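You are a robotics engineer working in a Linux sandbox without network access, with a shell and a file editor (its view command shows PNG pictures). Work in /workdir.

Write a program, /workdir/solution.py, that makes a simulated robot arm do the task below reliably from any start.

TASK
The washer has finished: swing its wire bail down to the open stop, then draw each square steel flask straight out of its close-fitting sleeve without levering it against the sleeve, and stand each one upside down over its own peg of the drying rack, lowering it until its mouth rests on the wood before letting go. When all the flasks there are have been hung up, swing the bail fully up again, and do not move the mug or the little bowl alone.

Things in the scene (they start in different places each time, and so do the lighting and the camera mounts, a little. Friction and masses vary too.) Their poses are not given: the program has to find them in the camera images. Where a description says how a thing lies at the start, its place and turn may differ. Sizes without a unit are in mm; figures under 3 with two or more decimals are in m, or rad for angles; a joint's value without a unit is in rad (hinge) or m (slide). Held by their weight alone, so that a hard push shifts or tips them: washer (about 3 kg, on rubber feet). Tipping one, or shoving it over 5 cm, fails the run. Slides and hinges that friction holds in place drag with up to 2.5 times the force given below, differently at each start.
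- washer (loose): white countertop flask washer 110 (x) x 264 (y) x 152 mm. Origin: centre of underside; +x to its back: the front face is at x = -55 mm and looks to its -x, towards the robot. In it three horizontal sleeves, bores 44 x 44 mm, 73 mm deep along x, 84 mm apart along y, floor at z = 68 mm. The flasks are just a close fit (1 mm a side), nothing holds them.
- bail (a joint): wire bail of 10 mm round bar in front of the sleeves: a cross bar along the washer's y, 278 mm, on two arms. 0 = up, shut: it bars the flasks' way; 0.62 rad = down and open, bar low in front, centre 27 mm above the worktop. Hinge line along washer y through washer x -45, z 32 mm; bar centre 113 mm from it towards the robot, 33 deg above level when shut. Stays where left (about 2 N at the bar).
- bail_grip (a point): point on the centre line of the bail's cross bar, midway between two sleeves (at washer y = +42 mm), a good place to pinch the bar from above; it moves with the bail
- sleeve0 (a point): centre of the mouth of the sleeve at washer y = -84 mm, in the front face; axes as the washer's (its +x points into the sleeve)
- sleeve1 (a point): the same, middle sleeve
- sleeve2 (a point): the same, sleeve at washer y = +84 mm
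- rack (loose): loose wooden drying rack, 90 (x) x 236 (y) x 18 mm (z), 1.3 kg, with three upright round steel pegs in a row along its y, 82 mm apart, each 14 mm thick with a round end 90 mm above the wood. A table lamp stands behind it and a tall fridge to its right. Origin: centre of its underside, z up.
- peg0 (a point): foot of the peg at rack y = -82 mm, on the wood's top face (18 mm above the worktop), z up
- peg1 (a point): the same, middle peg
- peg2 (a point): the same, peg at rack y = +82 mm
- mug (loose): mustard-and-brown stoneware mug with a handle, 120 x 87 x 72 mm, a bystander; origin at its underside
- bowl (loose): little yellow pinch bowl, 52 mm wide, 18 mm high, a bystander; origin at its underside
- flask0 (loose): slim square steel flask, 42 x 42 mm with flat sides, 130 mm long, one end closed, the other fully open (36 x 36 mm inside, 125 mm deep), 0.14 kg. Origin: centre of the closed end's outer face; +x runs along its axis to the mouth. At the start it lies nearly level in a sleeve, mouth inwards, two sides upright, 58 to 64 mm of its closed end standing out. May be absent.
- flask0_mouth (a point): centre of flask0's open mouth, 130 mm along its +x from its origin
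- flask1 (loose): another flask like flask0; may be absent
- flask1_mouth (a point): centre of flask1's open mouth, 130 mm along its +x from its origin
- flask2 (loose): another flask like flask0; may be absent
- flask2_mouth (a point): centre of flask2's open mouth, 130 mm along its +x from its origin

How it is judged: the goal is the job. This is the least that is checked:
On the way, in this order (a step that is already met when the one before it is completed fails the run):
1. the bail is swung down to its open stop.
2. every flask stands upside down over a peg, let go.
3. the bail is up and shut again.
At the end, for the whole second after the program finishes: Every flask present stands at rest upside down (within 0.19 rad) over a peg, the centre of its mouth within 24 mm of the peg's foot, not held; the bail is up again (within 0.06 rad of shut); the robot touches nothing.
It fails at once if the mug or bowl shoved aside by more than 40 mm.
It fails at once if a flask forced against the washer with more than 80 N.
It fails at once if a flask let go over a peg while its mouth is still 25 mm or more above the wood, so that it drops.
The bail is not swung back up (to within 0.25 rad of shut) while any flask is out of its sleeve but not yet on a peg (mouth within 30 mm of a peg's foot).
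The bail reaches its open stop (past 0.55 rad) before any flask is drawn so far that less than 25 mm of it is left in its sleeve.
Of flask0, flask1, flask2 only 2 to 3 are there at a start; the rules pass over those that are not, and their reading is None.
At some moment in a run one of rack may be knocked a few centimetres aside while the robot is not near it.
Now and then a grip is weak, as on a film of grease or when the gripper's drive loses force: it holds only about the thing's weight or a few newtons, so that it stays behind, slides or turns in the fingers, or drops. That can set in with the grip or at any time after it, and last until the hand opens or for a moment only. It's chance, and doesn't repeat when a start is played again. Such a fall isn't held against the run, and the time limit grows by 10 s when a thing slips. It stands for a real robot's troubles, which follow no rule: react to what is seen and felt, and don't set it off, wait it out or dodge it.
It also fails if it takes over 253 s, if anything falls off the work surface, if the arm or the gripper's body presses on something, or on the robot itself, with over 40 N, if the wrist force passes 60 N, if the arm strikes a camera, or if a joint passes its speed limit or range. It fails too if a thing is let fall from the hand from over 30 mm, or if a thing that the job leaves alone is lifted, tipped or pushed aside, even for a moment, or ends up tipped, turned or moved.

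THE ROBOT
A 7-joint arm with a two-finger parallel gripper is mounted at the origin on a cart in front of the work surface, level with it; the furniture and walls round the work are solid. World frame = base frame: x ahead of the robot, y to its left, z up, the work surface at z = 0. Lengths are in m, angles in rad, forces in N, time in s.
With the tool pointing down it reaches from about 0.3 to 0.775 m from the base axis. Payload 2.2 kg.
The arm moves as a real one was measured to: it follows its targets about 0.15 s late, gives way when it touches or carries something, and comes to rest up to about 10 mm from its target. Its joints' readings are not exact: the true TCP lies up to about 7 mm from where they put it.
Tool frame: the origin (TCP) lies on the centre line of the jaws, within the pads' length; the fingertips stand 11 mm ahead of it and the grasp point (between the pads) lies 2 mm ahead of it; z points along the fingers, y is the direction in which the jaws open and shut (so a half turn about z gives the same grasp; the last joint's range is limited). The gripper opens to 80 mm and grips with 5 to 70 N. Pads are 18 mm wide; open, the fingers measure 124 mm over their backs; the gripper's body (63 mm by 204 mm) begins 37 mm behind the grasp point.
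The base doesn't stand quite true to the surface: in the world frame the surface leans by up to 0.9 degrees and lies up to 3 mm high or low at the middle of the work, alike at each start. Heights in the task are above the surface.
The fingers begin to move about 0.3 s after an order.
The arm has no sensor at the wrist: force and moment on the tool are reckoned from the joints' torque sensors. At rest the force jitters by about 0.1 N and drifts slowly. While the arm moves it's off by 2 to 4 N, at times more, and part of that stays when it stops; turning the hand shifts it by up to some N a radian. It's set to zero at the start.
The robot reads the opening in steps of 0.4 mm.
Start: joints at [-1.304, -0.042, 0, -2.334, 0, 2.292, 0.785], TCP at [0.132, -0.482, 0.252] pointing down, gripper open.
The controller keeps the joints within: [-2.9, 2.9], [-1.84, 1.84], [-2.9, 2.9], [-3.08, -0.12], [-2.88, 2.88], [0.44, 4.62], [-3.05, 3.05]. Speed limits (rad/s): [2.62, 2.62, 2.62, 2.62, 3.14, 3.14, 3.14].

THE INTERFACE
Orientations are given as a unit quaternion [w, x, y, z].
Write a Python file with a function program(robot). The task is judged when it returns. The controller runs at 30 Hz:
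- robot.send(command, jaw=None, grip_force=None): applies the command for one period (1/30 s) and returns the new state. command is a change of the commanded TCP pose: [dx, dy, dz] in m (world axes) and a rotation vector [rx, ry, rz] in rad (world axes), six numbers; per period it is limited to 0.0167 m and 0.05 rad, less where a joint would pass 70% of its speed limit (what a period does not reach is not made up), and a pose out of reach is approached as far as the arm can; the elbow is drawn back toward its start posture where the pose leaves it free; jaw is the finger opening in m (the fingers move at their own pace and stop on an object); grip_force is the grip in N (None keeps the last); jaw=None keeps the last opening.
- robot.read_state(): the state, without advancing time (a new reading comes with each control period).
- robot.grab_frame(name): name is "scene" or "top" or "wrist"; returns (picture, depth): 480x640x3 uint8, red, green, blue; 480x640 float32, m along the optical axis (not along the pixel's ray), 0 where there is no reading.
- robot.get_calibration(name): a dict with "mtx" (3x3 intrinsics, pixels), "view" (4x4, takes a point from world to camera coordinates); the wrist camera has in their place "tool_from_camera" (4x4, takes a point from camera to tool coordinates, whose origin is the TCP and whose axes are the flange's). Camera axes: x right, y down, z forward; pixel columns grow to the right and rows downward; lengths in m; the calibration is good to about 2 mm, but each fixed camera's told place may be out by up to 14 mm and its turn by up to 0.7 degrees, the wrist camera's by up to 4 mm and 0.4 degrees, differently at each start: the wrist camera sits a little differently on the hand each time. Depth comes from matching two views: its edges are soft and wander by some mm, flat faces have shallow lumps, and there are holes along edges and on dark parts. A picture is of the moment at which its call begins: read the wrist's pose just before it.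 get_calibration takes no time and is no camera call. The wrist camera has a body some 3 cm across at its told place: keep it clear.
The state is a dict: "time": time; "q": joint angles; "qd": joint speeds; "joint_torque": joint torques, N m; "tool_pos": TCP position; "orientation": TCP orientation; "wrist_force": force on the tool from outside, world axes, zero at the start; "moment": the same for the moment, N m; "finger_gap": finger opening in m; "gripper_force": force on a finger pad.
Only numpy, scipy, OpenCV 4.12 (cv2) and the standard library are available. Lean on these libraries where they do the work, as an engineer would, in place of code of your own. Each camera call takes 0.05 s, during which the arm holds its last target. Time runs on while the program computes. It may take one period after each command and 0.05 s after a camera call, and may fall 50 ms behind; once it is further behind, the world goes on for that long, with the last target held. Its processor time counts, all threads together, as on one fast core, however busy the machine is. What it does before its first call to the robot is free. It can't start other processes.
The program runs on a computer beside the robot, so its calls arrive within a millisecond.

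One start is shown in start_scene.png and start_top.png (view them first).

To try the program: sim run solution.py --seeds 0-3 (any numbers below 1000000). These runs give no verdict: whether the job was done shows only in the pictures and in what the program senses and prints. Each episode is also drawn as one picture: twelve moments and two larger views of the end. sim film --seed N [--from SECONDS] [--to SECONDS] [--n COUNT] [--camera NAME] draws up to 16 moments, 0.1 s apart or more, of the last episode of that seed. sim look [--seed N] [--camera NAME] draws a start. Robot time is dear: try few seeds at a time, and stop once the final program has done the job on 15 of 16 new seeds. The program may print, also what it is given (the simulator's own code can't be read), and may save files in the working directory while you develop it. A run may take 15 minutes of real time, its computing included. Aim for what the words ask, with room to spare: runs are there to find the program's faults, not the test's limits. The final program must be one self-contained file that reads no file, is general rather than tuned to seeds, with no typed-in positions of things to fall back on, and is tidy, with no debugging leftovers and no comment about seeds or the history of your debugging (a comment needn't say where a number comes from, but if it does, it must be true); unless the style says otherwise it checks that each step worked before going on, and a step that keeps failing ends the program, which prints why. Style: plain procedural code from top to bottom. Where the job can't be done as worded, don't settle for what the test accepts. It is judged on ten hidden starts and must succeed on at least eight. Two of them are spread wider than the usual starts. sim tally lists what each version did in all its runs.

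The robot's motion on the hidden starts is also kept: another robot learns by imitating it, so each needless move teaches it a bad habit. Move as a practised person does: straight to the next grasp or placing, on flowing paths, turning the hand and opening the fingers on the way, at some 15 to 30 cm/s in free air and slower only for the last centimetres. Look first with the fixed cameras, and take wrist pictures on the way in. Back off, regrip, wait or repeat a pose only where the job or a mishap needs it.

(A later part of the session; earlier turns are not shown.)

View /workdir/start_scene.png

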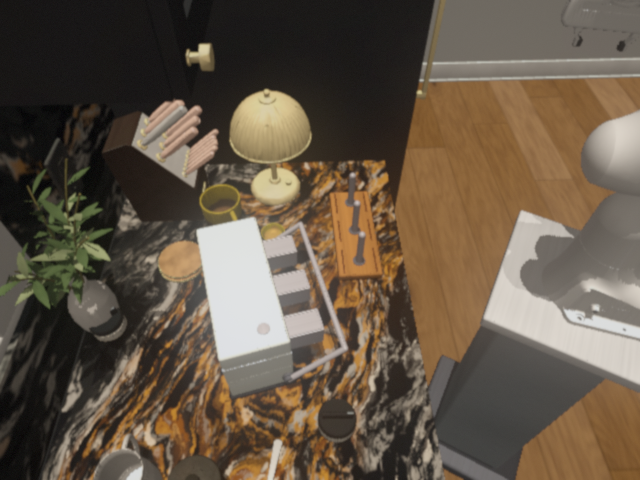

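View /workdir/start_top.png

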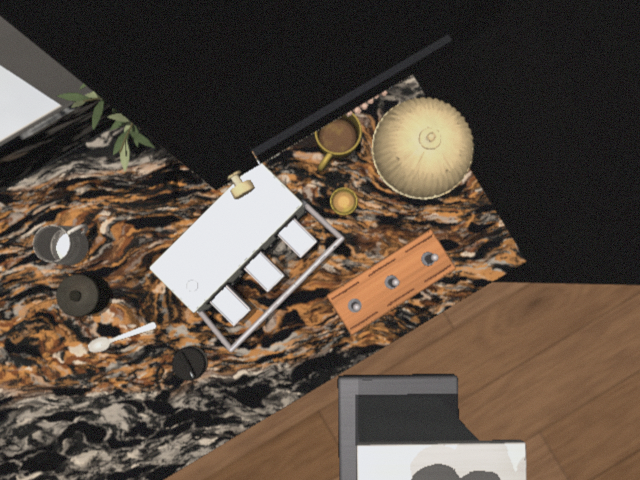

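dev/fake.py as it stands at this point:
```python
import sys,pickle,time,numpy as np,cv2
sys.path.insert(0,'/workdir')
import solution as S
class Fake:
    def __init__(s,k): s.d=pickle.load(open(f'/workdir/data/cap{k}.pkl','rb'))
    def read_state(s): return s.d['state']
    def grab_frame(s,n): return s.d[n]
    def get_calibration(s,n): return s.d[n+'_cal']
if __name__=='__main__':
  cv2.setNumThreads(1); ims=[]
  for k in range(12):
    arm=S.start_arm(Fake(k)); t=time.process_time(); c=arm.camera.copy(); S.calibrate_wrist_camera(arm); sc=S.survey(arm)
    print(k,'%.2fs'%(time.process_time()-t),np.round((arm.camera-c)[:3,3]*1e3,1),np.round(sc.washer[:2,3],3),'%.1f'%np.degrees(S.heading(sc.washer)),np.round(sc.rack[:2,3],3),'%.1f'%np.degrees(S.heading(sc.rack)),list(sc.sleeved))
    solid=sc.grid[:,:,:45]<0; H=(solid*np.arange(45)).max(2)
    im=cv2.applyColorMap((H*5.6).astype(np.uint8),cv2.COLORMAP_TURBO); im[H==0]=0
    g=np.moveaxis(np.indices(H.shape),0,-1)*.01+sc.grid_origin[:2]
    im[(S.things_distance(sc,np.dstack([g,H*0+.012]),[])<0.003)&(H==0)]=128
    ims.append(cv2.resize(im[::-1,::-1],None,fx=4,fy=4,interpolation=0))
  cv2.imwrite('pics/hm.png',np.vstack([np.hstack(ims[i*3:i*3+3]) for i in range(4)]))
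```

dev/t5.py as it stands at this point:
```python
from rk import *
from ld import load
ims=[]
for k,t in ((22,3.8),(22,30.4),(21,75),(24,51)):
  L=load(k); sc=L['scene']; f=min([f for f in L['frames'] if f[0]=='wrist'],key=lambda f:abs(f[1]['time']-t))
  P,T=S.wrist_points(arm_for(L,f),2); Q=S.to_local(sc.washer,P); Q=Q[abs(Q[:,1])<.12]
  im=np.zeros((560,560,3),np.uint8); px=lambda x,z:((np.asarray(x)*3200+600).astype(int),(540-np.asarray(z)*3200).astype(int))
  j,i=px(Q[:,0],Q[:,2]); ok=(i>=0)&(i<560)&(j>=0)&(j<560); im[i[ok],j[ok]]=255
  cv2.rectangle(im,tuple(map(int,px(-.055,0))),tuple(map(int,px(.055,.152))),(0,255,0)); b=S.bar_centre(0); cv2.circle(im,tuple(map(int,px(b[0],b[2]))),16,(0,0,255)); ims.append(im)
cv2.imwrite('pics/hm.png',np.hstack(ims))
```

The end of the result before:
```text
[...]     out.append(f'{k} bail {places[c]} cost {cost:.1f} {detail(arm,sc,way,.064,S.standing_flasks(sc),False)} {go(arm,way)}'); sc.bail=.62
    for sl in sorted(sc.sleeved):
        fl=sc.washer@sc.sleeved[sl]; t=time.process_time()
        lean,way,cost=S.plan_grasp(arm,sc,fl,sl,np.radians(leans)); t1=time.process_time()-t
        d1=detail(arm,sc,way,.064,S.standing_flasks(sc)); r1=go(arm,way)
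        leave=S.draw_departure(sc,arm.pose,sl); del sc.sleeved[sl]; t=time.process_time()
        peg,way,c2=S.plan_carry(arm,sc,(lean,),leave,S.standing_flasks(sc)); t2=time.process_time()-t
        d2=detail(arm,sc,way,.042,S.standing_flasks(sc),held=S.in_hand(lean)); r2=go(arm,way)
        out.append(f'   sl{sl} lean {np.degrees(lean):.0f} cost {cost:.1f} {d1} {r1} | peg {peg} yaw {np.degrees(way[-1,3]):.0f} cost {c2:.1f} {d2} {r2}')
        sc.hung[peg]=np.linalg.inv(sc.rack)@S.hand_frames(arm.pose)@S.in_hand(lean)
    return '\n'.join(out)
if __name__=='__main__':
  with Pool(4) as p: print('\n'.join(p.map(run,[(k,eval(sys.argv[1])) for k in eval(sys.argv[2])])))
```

```bash
cd /workdir && ls dev; grep -l "cap" dev/*.py *.py 2>/dev/null; sim tally | tail -40; python3 -c "
import pickle;d=pickle.load(open('data/cap0.pkl','rb'));print(d.keys()); print(d['wrist_cal'])"; nproc
```

```text
an1.py
c3.py
cap.py
ed.py
exp1.py
explore.py
fake.py
fing.py
go.sh
hm.py
hm2.py
hyst.py
ikfit.py
ikfit2.py
jid.py
jid2.py
jid3.py
jid4.py
jq.py
kin.py
lag.py
ld.py
mont.py
mouth.py
per.py
plantest.py
rk.py
rk2.py
run.py
show.py
t1.py
t2.py
t3.py
t4.py
t5.py
w1.py
wrap.py
dev/c3.py
dev/cap.py
dev/fake.py
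dev/fing.py
dev/hm.py
dev/hm2.py
dev/kin.py
dev/lag.py
dev/mont.py
dev/per.py
version 1, dev/cap.py: 12 runs, on seeds 0-11; peak wrist force 0 N, highest fall 0 mm, largest shift of a thing to be left alone 0 mm
version 2, dev/exp1.py: 1 runs, on seeds 3; peak wrist force 2 N, highest fall 0 mm, largest shift of a thing to be left alone 0 mm
version 3, dev/run.py: 1 runs, on seeds 3; peak wrist force 15 N, highest fall 0 mm, largest shift of a thing to be left alone 0 mm
version 4, dev/run.py: 4 runs, on seeds 0-3; peak wrist force 17 N, highest fall 0 mm, largest shift of a thing to be left alone 0 mm
version 5, dev/run.py: 4 runs, on seeds 0-1,4,7; peak wrist force 21 N, highest fall 0 mm, largest shift of a thing to be left alone 0 mm
version 6, dev/run.py: 4 runs, on seeds 0,4,7,10; peak wrist force 12 N, highest fall 0 mm, largest shift of a thing to be left alone 0 mm
version 7, dev/run.py: 4 runs, on seeds 0,4,7,10; peak wrist force 11 N, highest fall 12 mm, largest shift of a thing to be left alone 0 mm
version 8, dev/run.py: 8 runs, on seeds 0,7,11-16; peak wrist force 14 N, highest fall 10 mm, largest shift of a thing to be left alone 0 mm
The program as it stands hasn't run.
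dict_keys(['state', 'scene', 'scene_cal', 'top', 'top_cal', 'wrist', 'wrist_cal', 'scene2', 'top2'])
{'mtx': array([[425.05892839,   0.        , 317.86766264],
       [  0.        , 425.05892839, 238.99829773],
       [  0.        ,   0.        ,   1.        ]]), 'tool_from_camera': array([[ 9.26257559e-04, -9.36389679e-01, -3.50960841e-01,
         7.52616253e-02],
       [ 9.99999509e-01,  9.90534725e-04, -3.61689473e-06,
         2.90912766e-03],
       [ 3.51025723e-04, -3.50960666e-01,  9.36390137e-01,
        -8.16914983e-02],
       [ 0.00000000e+00,  0.00000000e+00,  0.00000000e+00,
         1.00000000e+00]])}
4
```

```bash
cd /workdir && cat dev/cap.py; cat > dev/cap2.py <<'E'
import pickle, os
def program(robot):
    d = {'state': robot.read_state()}
    for n in ('scene', 'top', 'wrist'):
        f = robot.grab_frame(n); d[n] = (None, f[1]); d[n + '_cal'] = robot.get_calibration(n)
    k = 12
    while True:
        try: fd = os.open('/workdir/data/cap%d.pkl' % k, os.O_CREAT | os.O_EXCL | os.O_WRONLY); break
        except FileExistsError: k += 1
    pickle.dump(d, os.fdopen(fd, 'wb')); print('cap', k)
E
time sim run dev/cap2.py --seeds 12-39 2>&1 | grep -E "^seed|cap " | head -70
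```

```text
import numpy as np, pickle, os, time
def program(robot):
    d={}
    d['state']=robot.read_state()
    for n in ('scene','top','wrist'):
        d[n]=robot.grab_frame(n); d[n+'_cal']=robot.get_calibration(n)
    for n in ('scene','top'):
        d[n+'2']=robot.grab_frame(n)
    k=0
    while os.path.exists(f'/workdir/data/cap{k}.pkl'): k+=1
    pickle.dump(d,open(f'/workdir/data/cap{k}.pkl','wb'))
    print(k,d['state'])
    for n in ('scene','top','wrist'): print(d[n+'_cal'])
seed 12: ran (1.45 s)
    cap 12
seed 13: ran (1.45 s)
    cap 14
seed 14: ran (1.45 s)
    cap 13
seed 15: ran (1.45 s)
    cap 15
seed 16: ran (1.45 s)
    cap 16
seed 17: ran (1.45 s)
    cap 18
seed 18: ran (1.45 s)
    cap 17
seed 19: ran (1.45 s)
    cap 19
seed 20: ran (1.45 s)
    cap 20
seed 21: ran (1.45 s)
    cap 21
seed 22: ran (1.45 s)
    cap 23
seed 23: ran (1.45 s)
    cap 22
seed 24: ran (1.45 s)
    cap 24
seed 25: ran (1.45 s)
    cap 25
seed 26: ran (1.45 s)
    cap 26
seed 27: ran (1.45 s)
    cap 27
seed 28: ran (1.45 s)
    cap 28
seed 29: ran (1.45 s)
    cap 29
seed 30: ran (1.45 s)
    cap 30
seed 31: ran (1.45 s)
    cap 31
seed 32: ran (1.45 s)
    cap 32
seed 33: ran (1.45 s)
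    cap 33
seed 34: ran (1.45 s)
    cap 34
seed 35: ran (1.45 s)
    cap 35
seed 36: ran (1.45 s)
    cap 36
seed 37: ran (1.45 s)
    cap 37
seed 38: ran (1.45 s)
    cap 38
seed 39: ran (1.45 s)
    cap 39

real	2m57.095s
user	0m0.088s
sys	0m0.060s
```

```bash
cd /workdir && for p in "13 14" "17 18" "22 23"; do set -- $p; mv data/cap$1.pkl data/t.pkl; mv data/cap$2.pkl data/cap$1.pkl; mv data/t.pkl data/cap$2.pkl; done
cat > dev/lay.py <<'E'
from fake import *
from multiprocessing import Pool
def one(k):
    cv2.setNumThreads(1)
    arm=S.start_arm(Fake(k)); c=arm.camera.copy(); S.calibrate_wrist_camera(arm); sc=S.survey(arm)
    txt=' '.join(map(str,(k,np.round((arm.camera-c)[:3,3]*1e3,1),np.round(sc.washer[:2,3],3),'%.1f'%np.degrees(S.heading(sc.washer)),np.round(sc.rack[:2,3],3),'%.1f'%np.degrees(S.heading(sc.rack)),list(sc.sleeved),np.round(sc.shifts['top']*1e3))))
    g=np.moveaxis(np.indices((300,360)),0,-1)*.0025+[.15,-.25]
    P=np.dstack([g,g[...,0]*0]); im=np.zeros((300,360,3),np.uint8)
    for z,c in ((.02,(90,90,0)),(.06,(0,160,0)),(.12,(0,140,200)),(.2,(0,0,200))):
        P[...,2]=z; im[S.clutter_distance(sc,P)<0]=c
    for z,c in ((.012,100),(.03,160),(.09,220)):
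        P[...,2]=z; im[S.things_distance(sc,P,S.standing_flasks(sc))<.001]=c
    im=im[::-1,::-1].copy(); cv2.putText(im,str(k),(5,290),0,.7,(255,255,255),2); im[0]=255; im[:,0]=255
    return txt,cv2.resize(im,None,fx=.66,fy=.66,interpolation=cv2.INTER_AREA)
with Pool(4) as p: r=p.map(one,range(40))
print('\n'.join(t for t,_ in r)); ims=[i for _,i in r]
cv2.imwrite('pics/hm.png',np.vstack([np.hstack(ims[i*8:i*8+8]) for i in range(5)]))
E
OMP_NUM_THREADS=1 python3 dev/lay.py
```

View /workdir/pics/hm.png

```text
0 [ 2.2 -2.   0.7] [0.515 0.384] 54.7 [0.467 0.146] 50.9 [0, 1, 2] [-12.   2.   0.]
1 [1.3 2.  0.6] [0.498 0.347] 26.5 [0.499 0.046] 15.7 [0, 2] [ 6. -4.  0.]
2 [ 3.2 -1.1 -0.6] [0.532 0.384] 32.8 [0.476 0.082] 47.3 [0, 1] [-9.  8.  0.]
3 [-0.4 -0.9  1.3] [0.565 0.359] 35.7 [0.505 0.025] 39.5 [0, 1, 2] [-1. 12.  0.]
4 [-0.4 -0.6 -3.6] [0.474 0.33 ] 23.2 [0.501 0.04 ] 7.7 [0, 1, 2] [0. 1. 0.]
5 [-2.5 -1.5 -2.2] [0.537 0.409] 48.1 [0.51  0.092] -9.6 [0, 2] [-1.  5.  0.]
6 [-0.1 -1.8  2.6] [0.539 0.302] 18.7 [0.477 0.017] 37.5 [0, 1, 2] [ 3. 13.  0.]
7 [0.  0.5 0.7] [0.546 0.318] 5.7 [0.485 0.04 ] 52.0 [0, 1, 2] [-7.  8.  0.]
8 [0.9 0.9 0.6] [0.588 0.394] 26.8 [0.484 0.017] 20.7 [0, 1] [2. 6. 0.]
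9 [ 0.1 -2.   0.7] [0.512 0.362] 27.9 [0.463 0.038] 24.2 [0, 1, 2] [-13.   4.   0.]
10 [ 2.5  1.7 -2. ] [0.474 0.311] 16.3 [0.538 0.033] 29.1 [0, 1] [-2.  6.  0.]
11 [ 3.6 -1.4 -1.8] [0.534 0.36 ] 35.7 [0.471 0.065] 44.8 [0, 1, 2] [1. 3. 0.]
12 [-1.3 -0.5  1.8] [0.567 0.377] 40.5 [0.469 0.105] -7.8 [0, 2] [-3. -5.  0.]
13 [ 0.2 -2.4  1.3] [0.577 0.355] 40.8 [0.421 0.137] 37.9 [0, 1] [-12.  -1.   0.]
14 [ 1.6 -1.7  0.6] [0.464 0.355] 48.6 [0.49  0.117] -64.1 [0, 1, 2] [-0.  4.  0.]
15 [-0.5  2.8  1.8] [0.554 0.37 ] 20.1 [0.452 0.128] 49.3 [0, 2] [-5. -1.  0.]
16 [1.7 0.  2.2] [0.466 0.328] 52.1 [0.532 0.004] 18.1 [0, 1, 2] [ 3. 15.  0.]
17 [-2.5  0.2  2.2] [0.549 0.332] 5.1 [0.516 0.036] 14.6 [0, 1, 2] [10.  4.  0.]
18 [ 1.8 -1.3  2.9] [0.556 0.357] 26.3 [0.459 0.036] 28.4 [0, 1, 2] [-6. -1.  0.]
19 [ 1.3  1.4 -0.4] [0.466 0.314] 15.9 [0.494 0.027] 13.4 [0, 1, 2] [-10.   2.   0.]
20 [-0.1 -0.7  0.8] [0.572 0.364] 33.5 [0.459 0.116] 47.4 [1, 2] [1. 6. 0.]
21 [-1.1 -0.5  0.4] [0.518 0.351] 44.8 [0.436 0.135] 42.1 [0, 2] [-9.  1.  0.]
22 [ 1.6 -1.  -1.4] [0.573 0.36 ] 29.1 [0.489 0.042] 2.1 [1, 2] [-7.  8.  0.]
23 [ 0.4 -0.8  3.2] [0.51  0.388] 57.9 [0.449 0.09 ] 13.3 [0, 1, 2] [-7.  8.  0.]
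24 [-2.5  2.2 -2.3] [0.572 0.387] 35.3 [0.445 0.117] 26.5 [0, 1, 2] [3. 1. 0.]
25 [ 2.1  1.6 -0. ] [0.497 0.362] 42.5 [0.49  0.018] 44.1 [0, 2] [-2.  4.  0.]
26 [3.1 0.  0.7] [0.47  0.322] 50.0 [0.459 0.074] 51.1 [0, 2] [4. 8. 0.]
27 [-0.  -2.6 -1.6] [0.548 0.395] 43.0 [0.463 0.069] 23.1 [0, 1, 2] [-3. 12.  0.]
28 [-1.4  1.2 -1.9] [0.519 0.363] 22.8 [0.481 0.041] 38.3 [1, 2] [-3.  3.  0.]
29 [ 2.  -1.   1.7] [0.537 0.389] 52.4 [0.467 0.142] 45.0 [0, 2] [ 5. -0.  0.]
30 [ 3.1 -0.9 -2.3] [0.534 0.37 ] 48.2 [0.481 0.009] 25.9 [0, 2] [7. 8. 0.]
31 [-1.8 -3.2 -0.1] [0.545 0.359] 36.9 [0.521 0.018] 18.9 [1, 2] [-11.   1.   0.]
32 [-0.1 -0.2  1.1] [0.565 0.393] 31.8 [0.446 0.1  ] 45.1 [0, 1, 2] [-8. -6.  0.]
33 [-2.8 -0.8 -1.8] [0.502 0.319] 19.2 [0.491 0.011] 18.8 [0, 1, 2] [-6. -0.  0.]
34 [2.5 1.2 0.4] [0.534 0.398] 38.2 [0.532 0.034] -10.7 [0, 1, 2] [ 3. 11.  0.]
35 [ 3.3 -1.5 -3.3] [0.483 0.323] 41.4 [0.525 0.016] 19.6 [0, 1, 2] [-1. -5.  0.]
36 [ 0.1 -2.1 -2.4] [0.48  0.324] 41.6 [0.499 0.036] 41.3 [1, 2] [-2. 13.  0.]
37 [ 1.3  0.5 -2.6] [0.574 0.365] 41.7 [0.487 0.048] 47.1 [0, 1, 2] [-4.  2.  0.]
38 [ 2.1 -1.3  0.9] [0.494 0.308] 45.6 [0.507 0.019] 30.9 [0, 1, 2] [-13.  -3.   0.]
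39 [-1.6 -2.3 -0.4] [0.508 0.356] 27.6 [ 0.487 -0.   ] 36.4 [1, 2] [3. 6. 0.]
```

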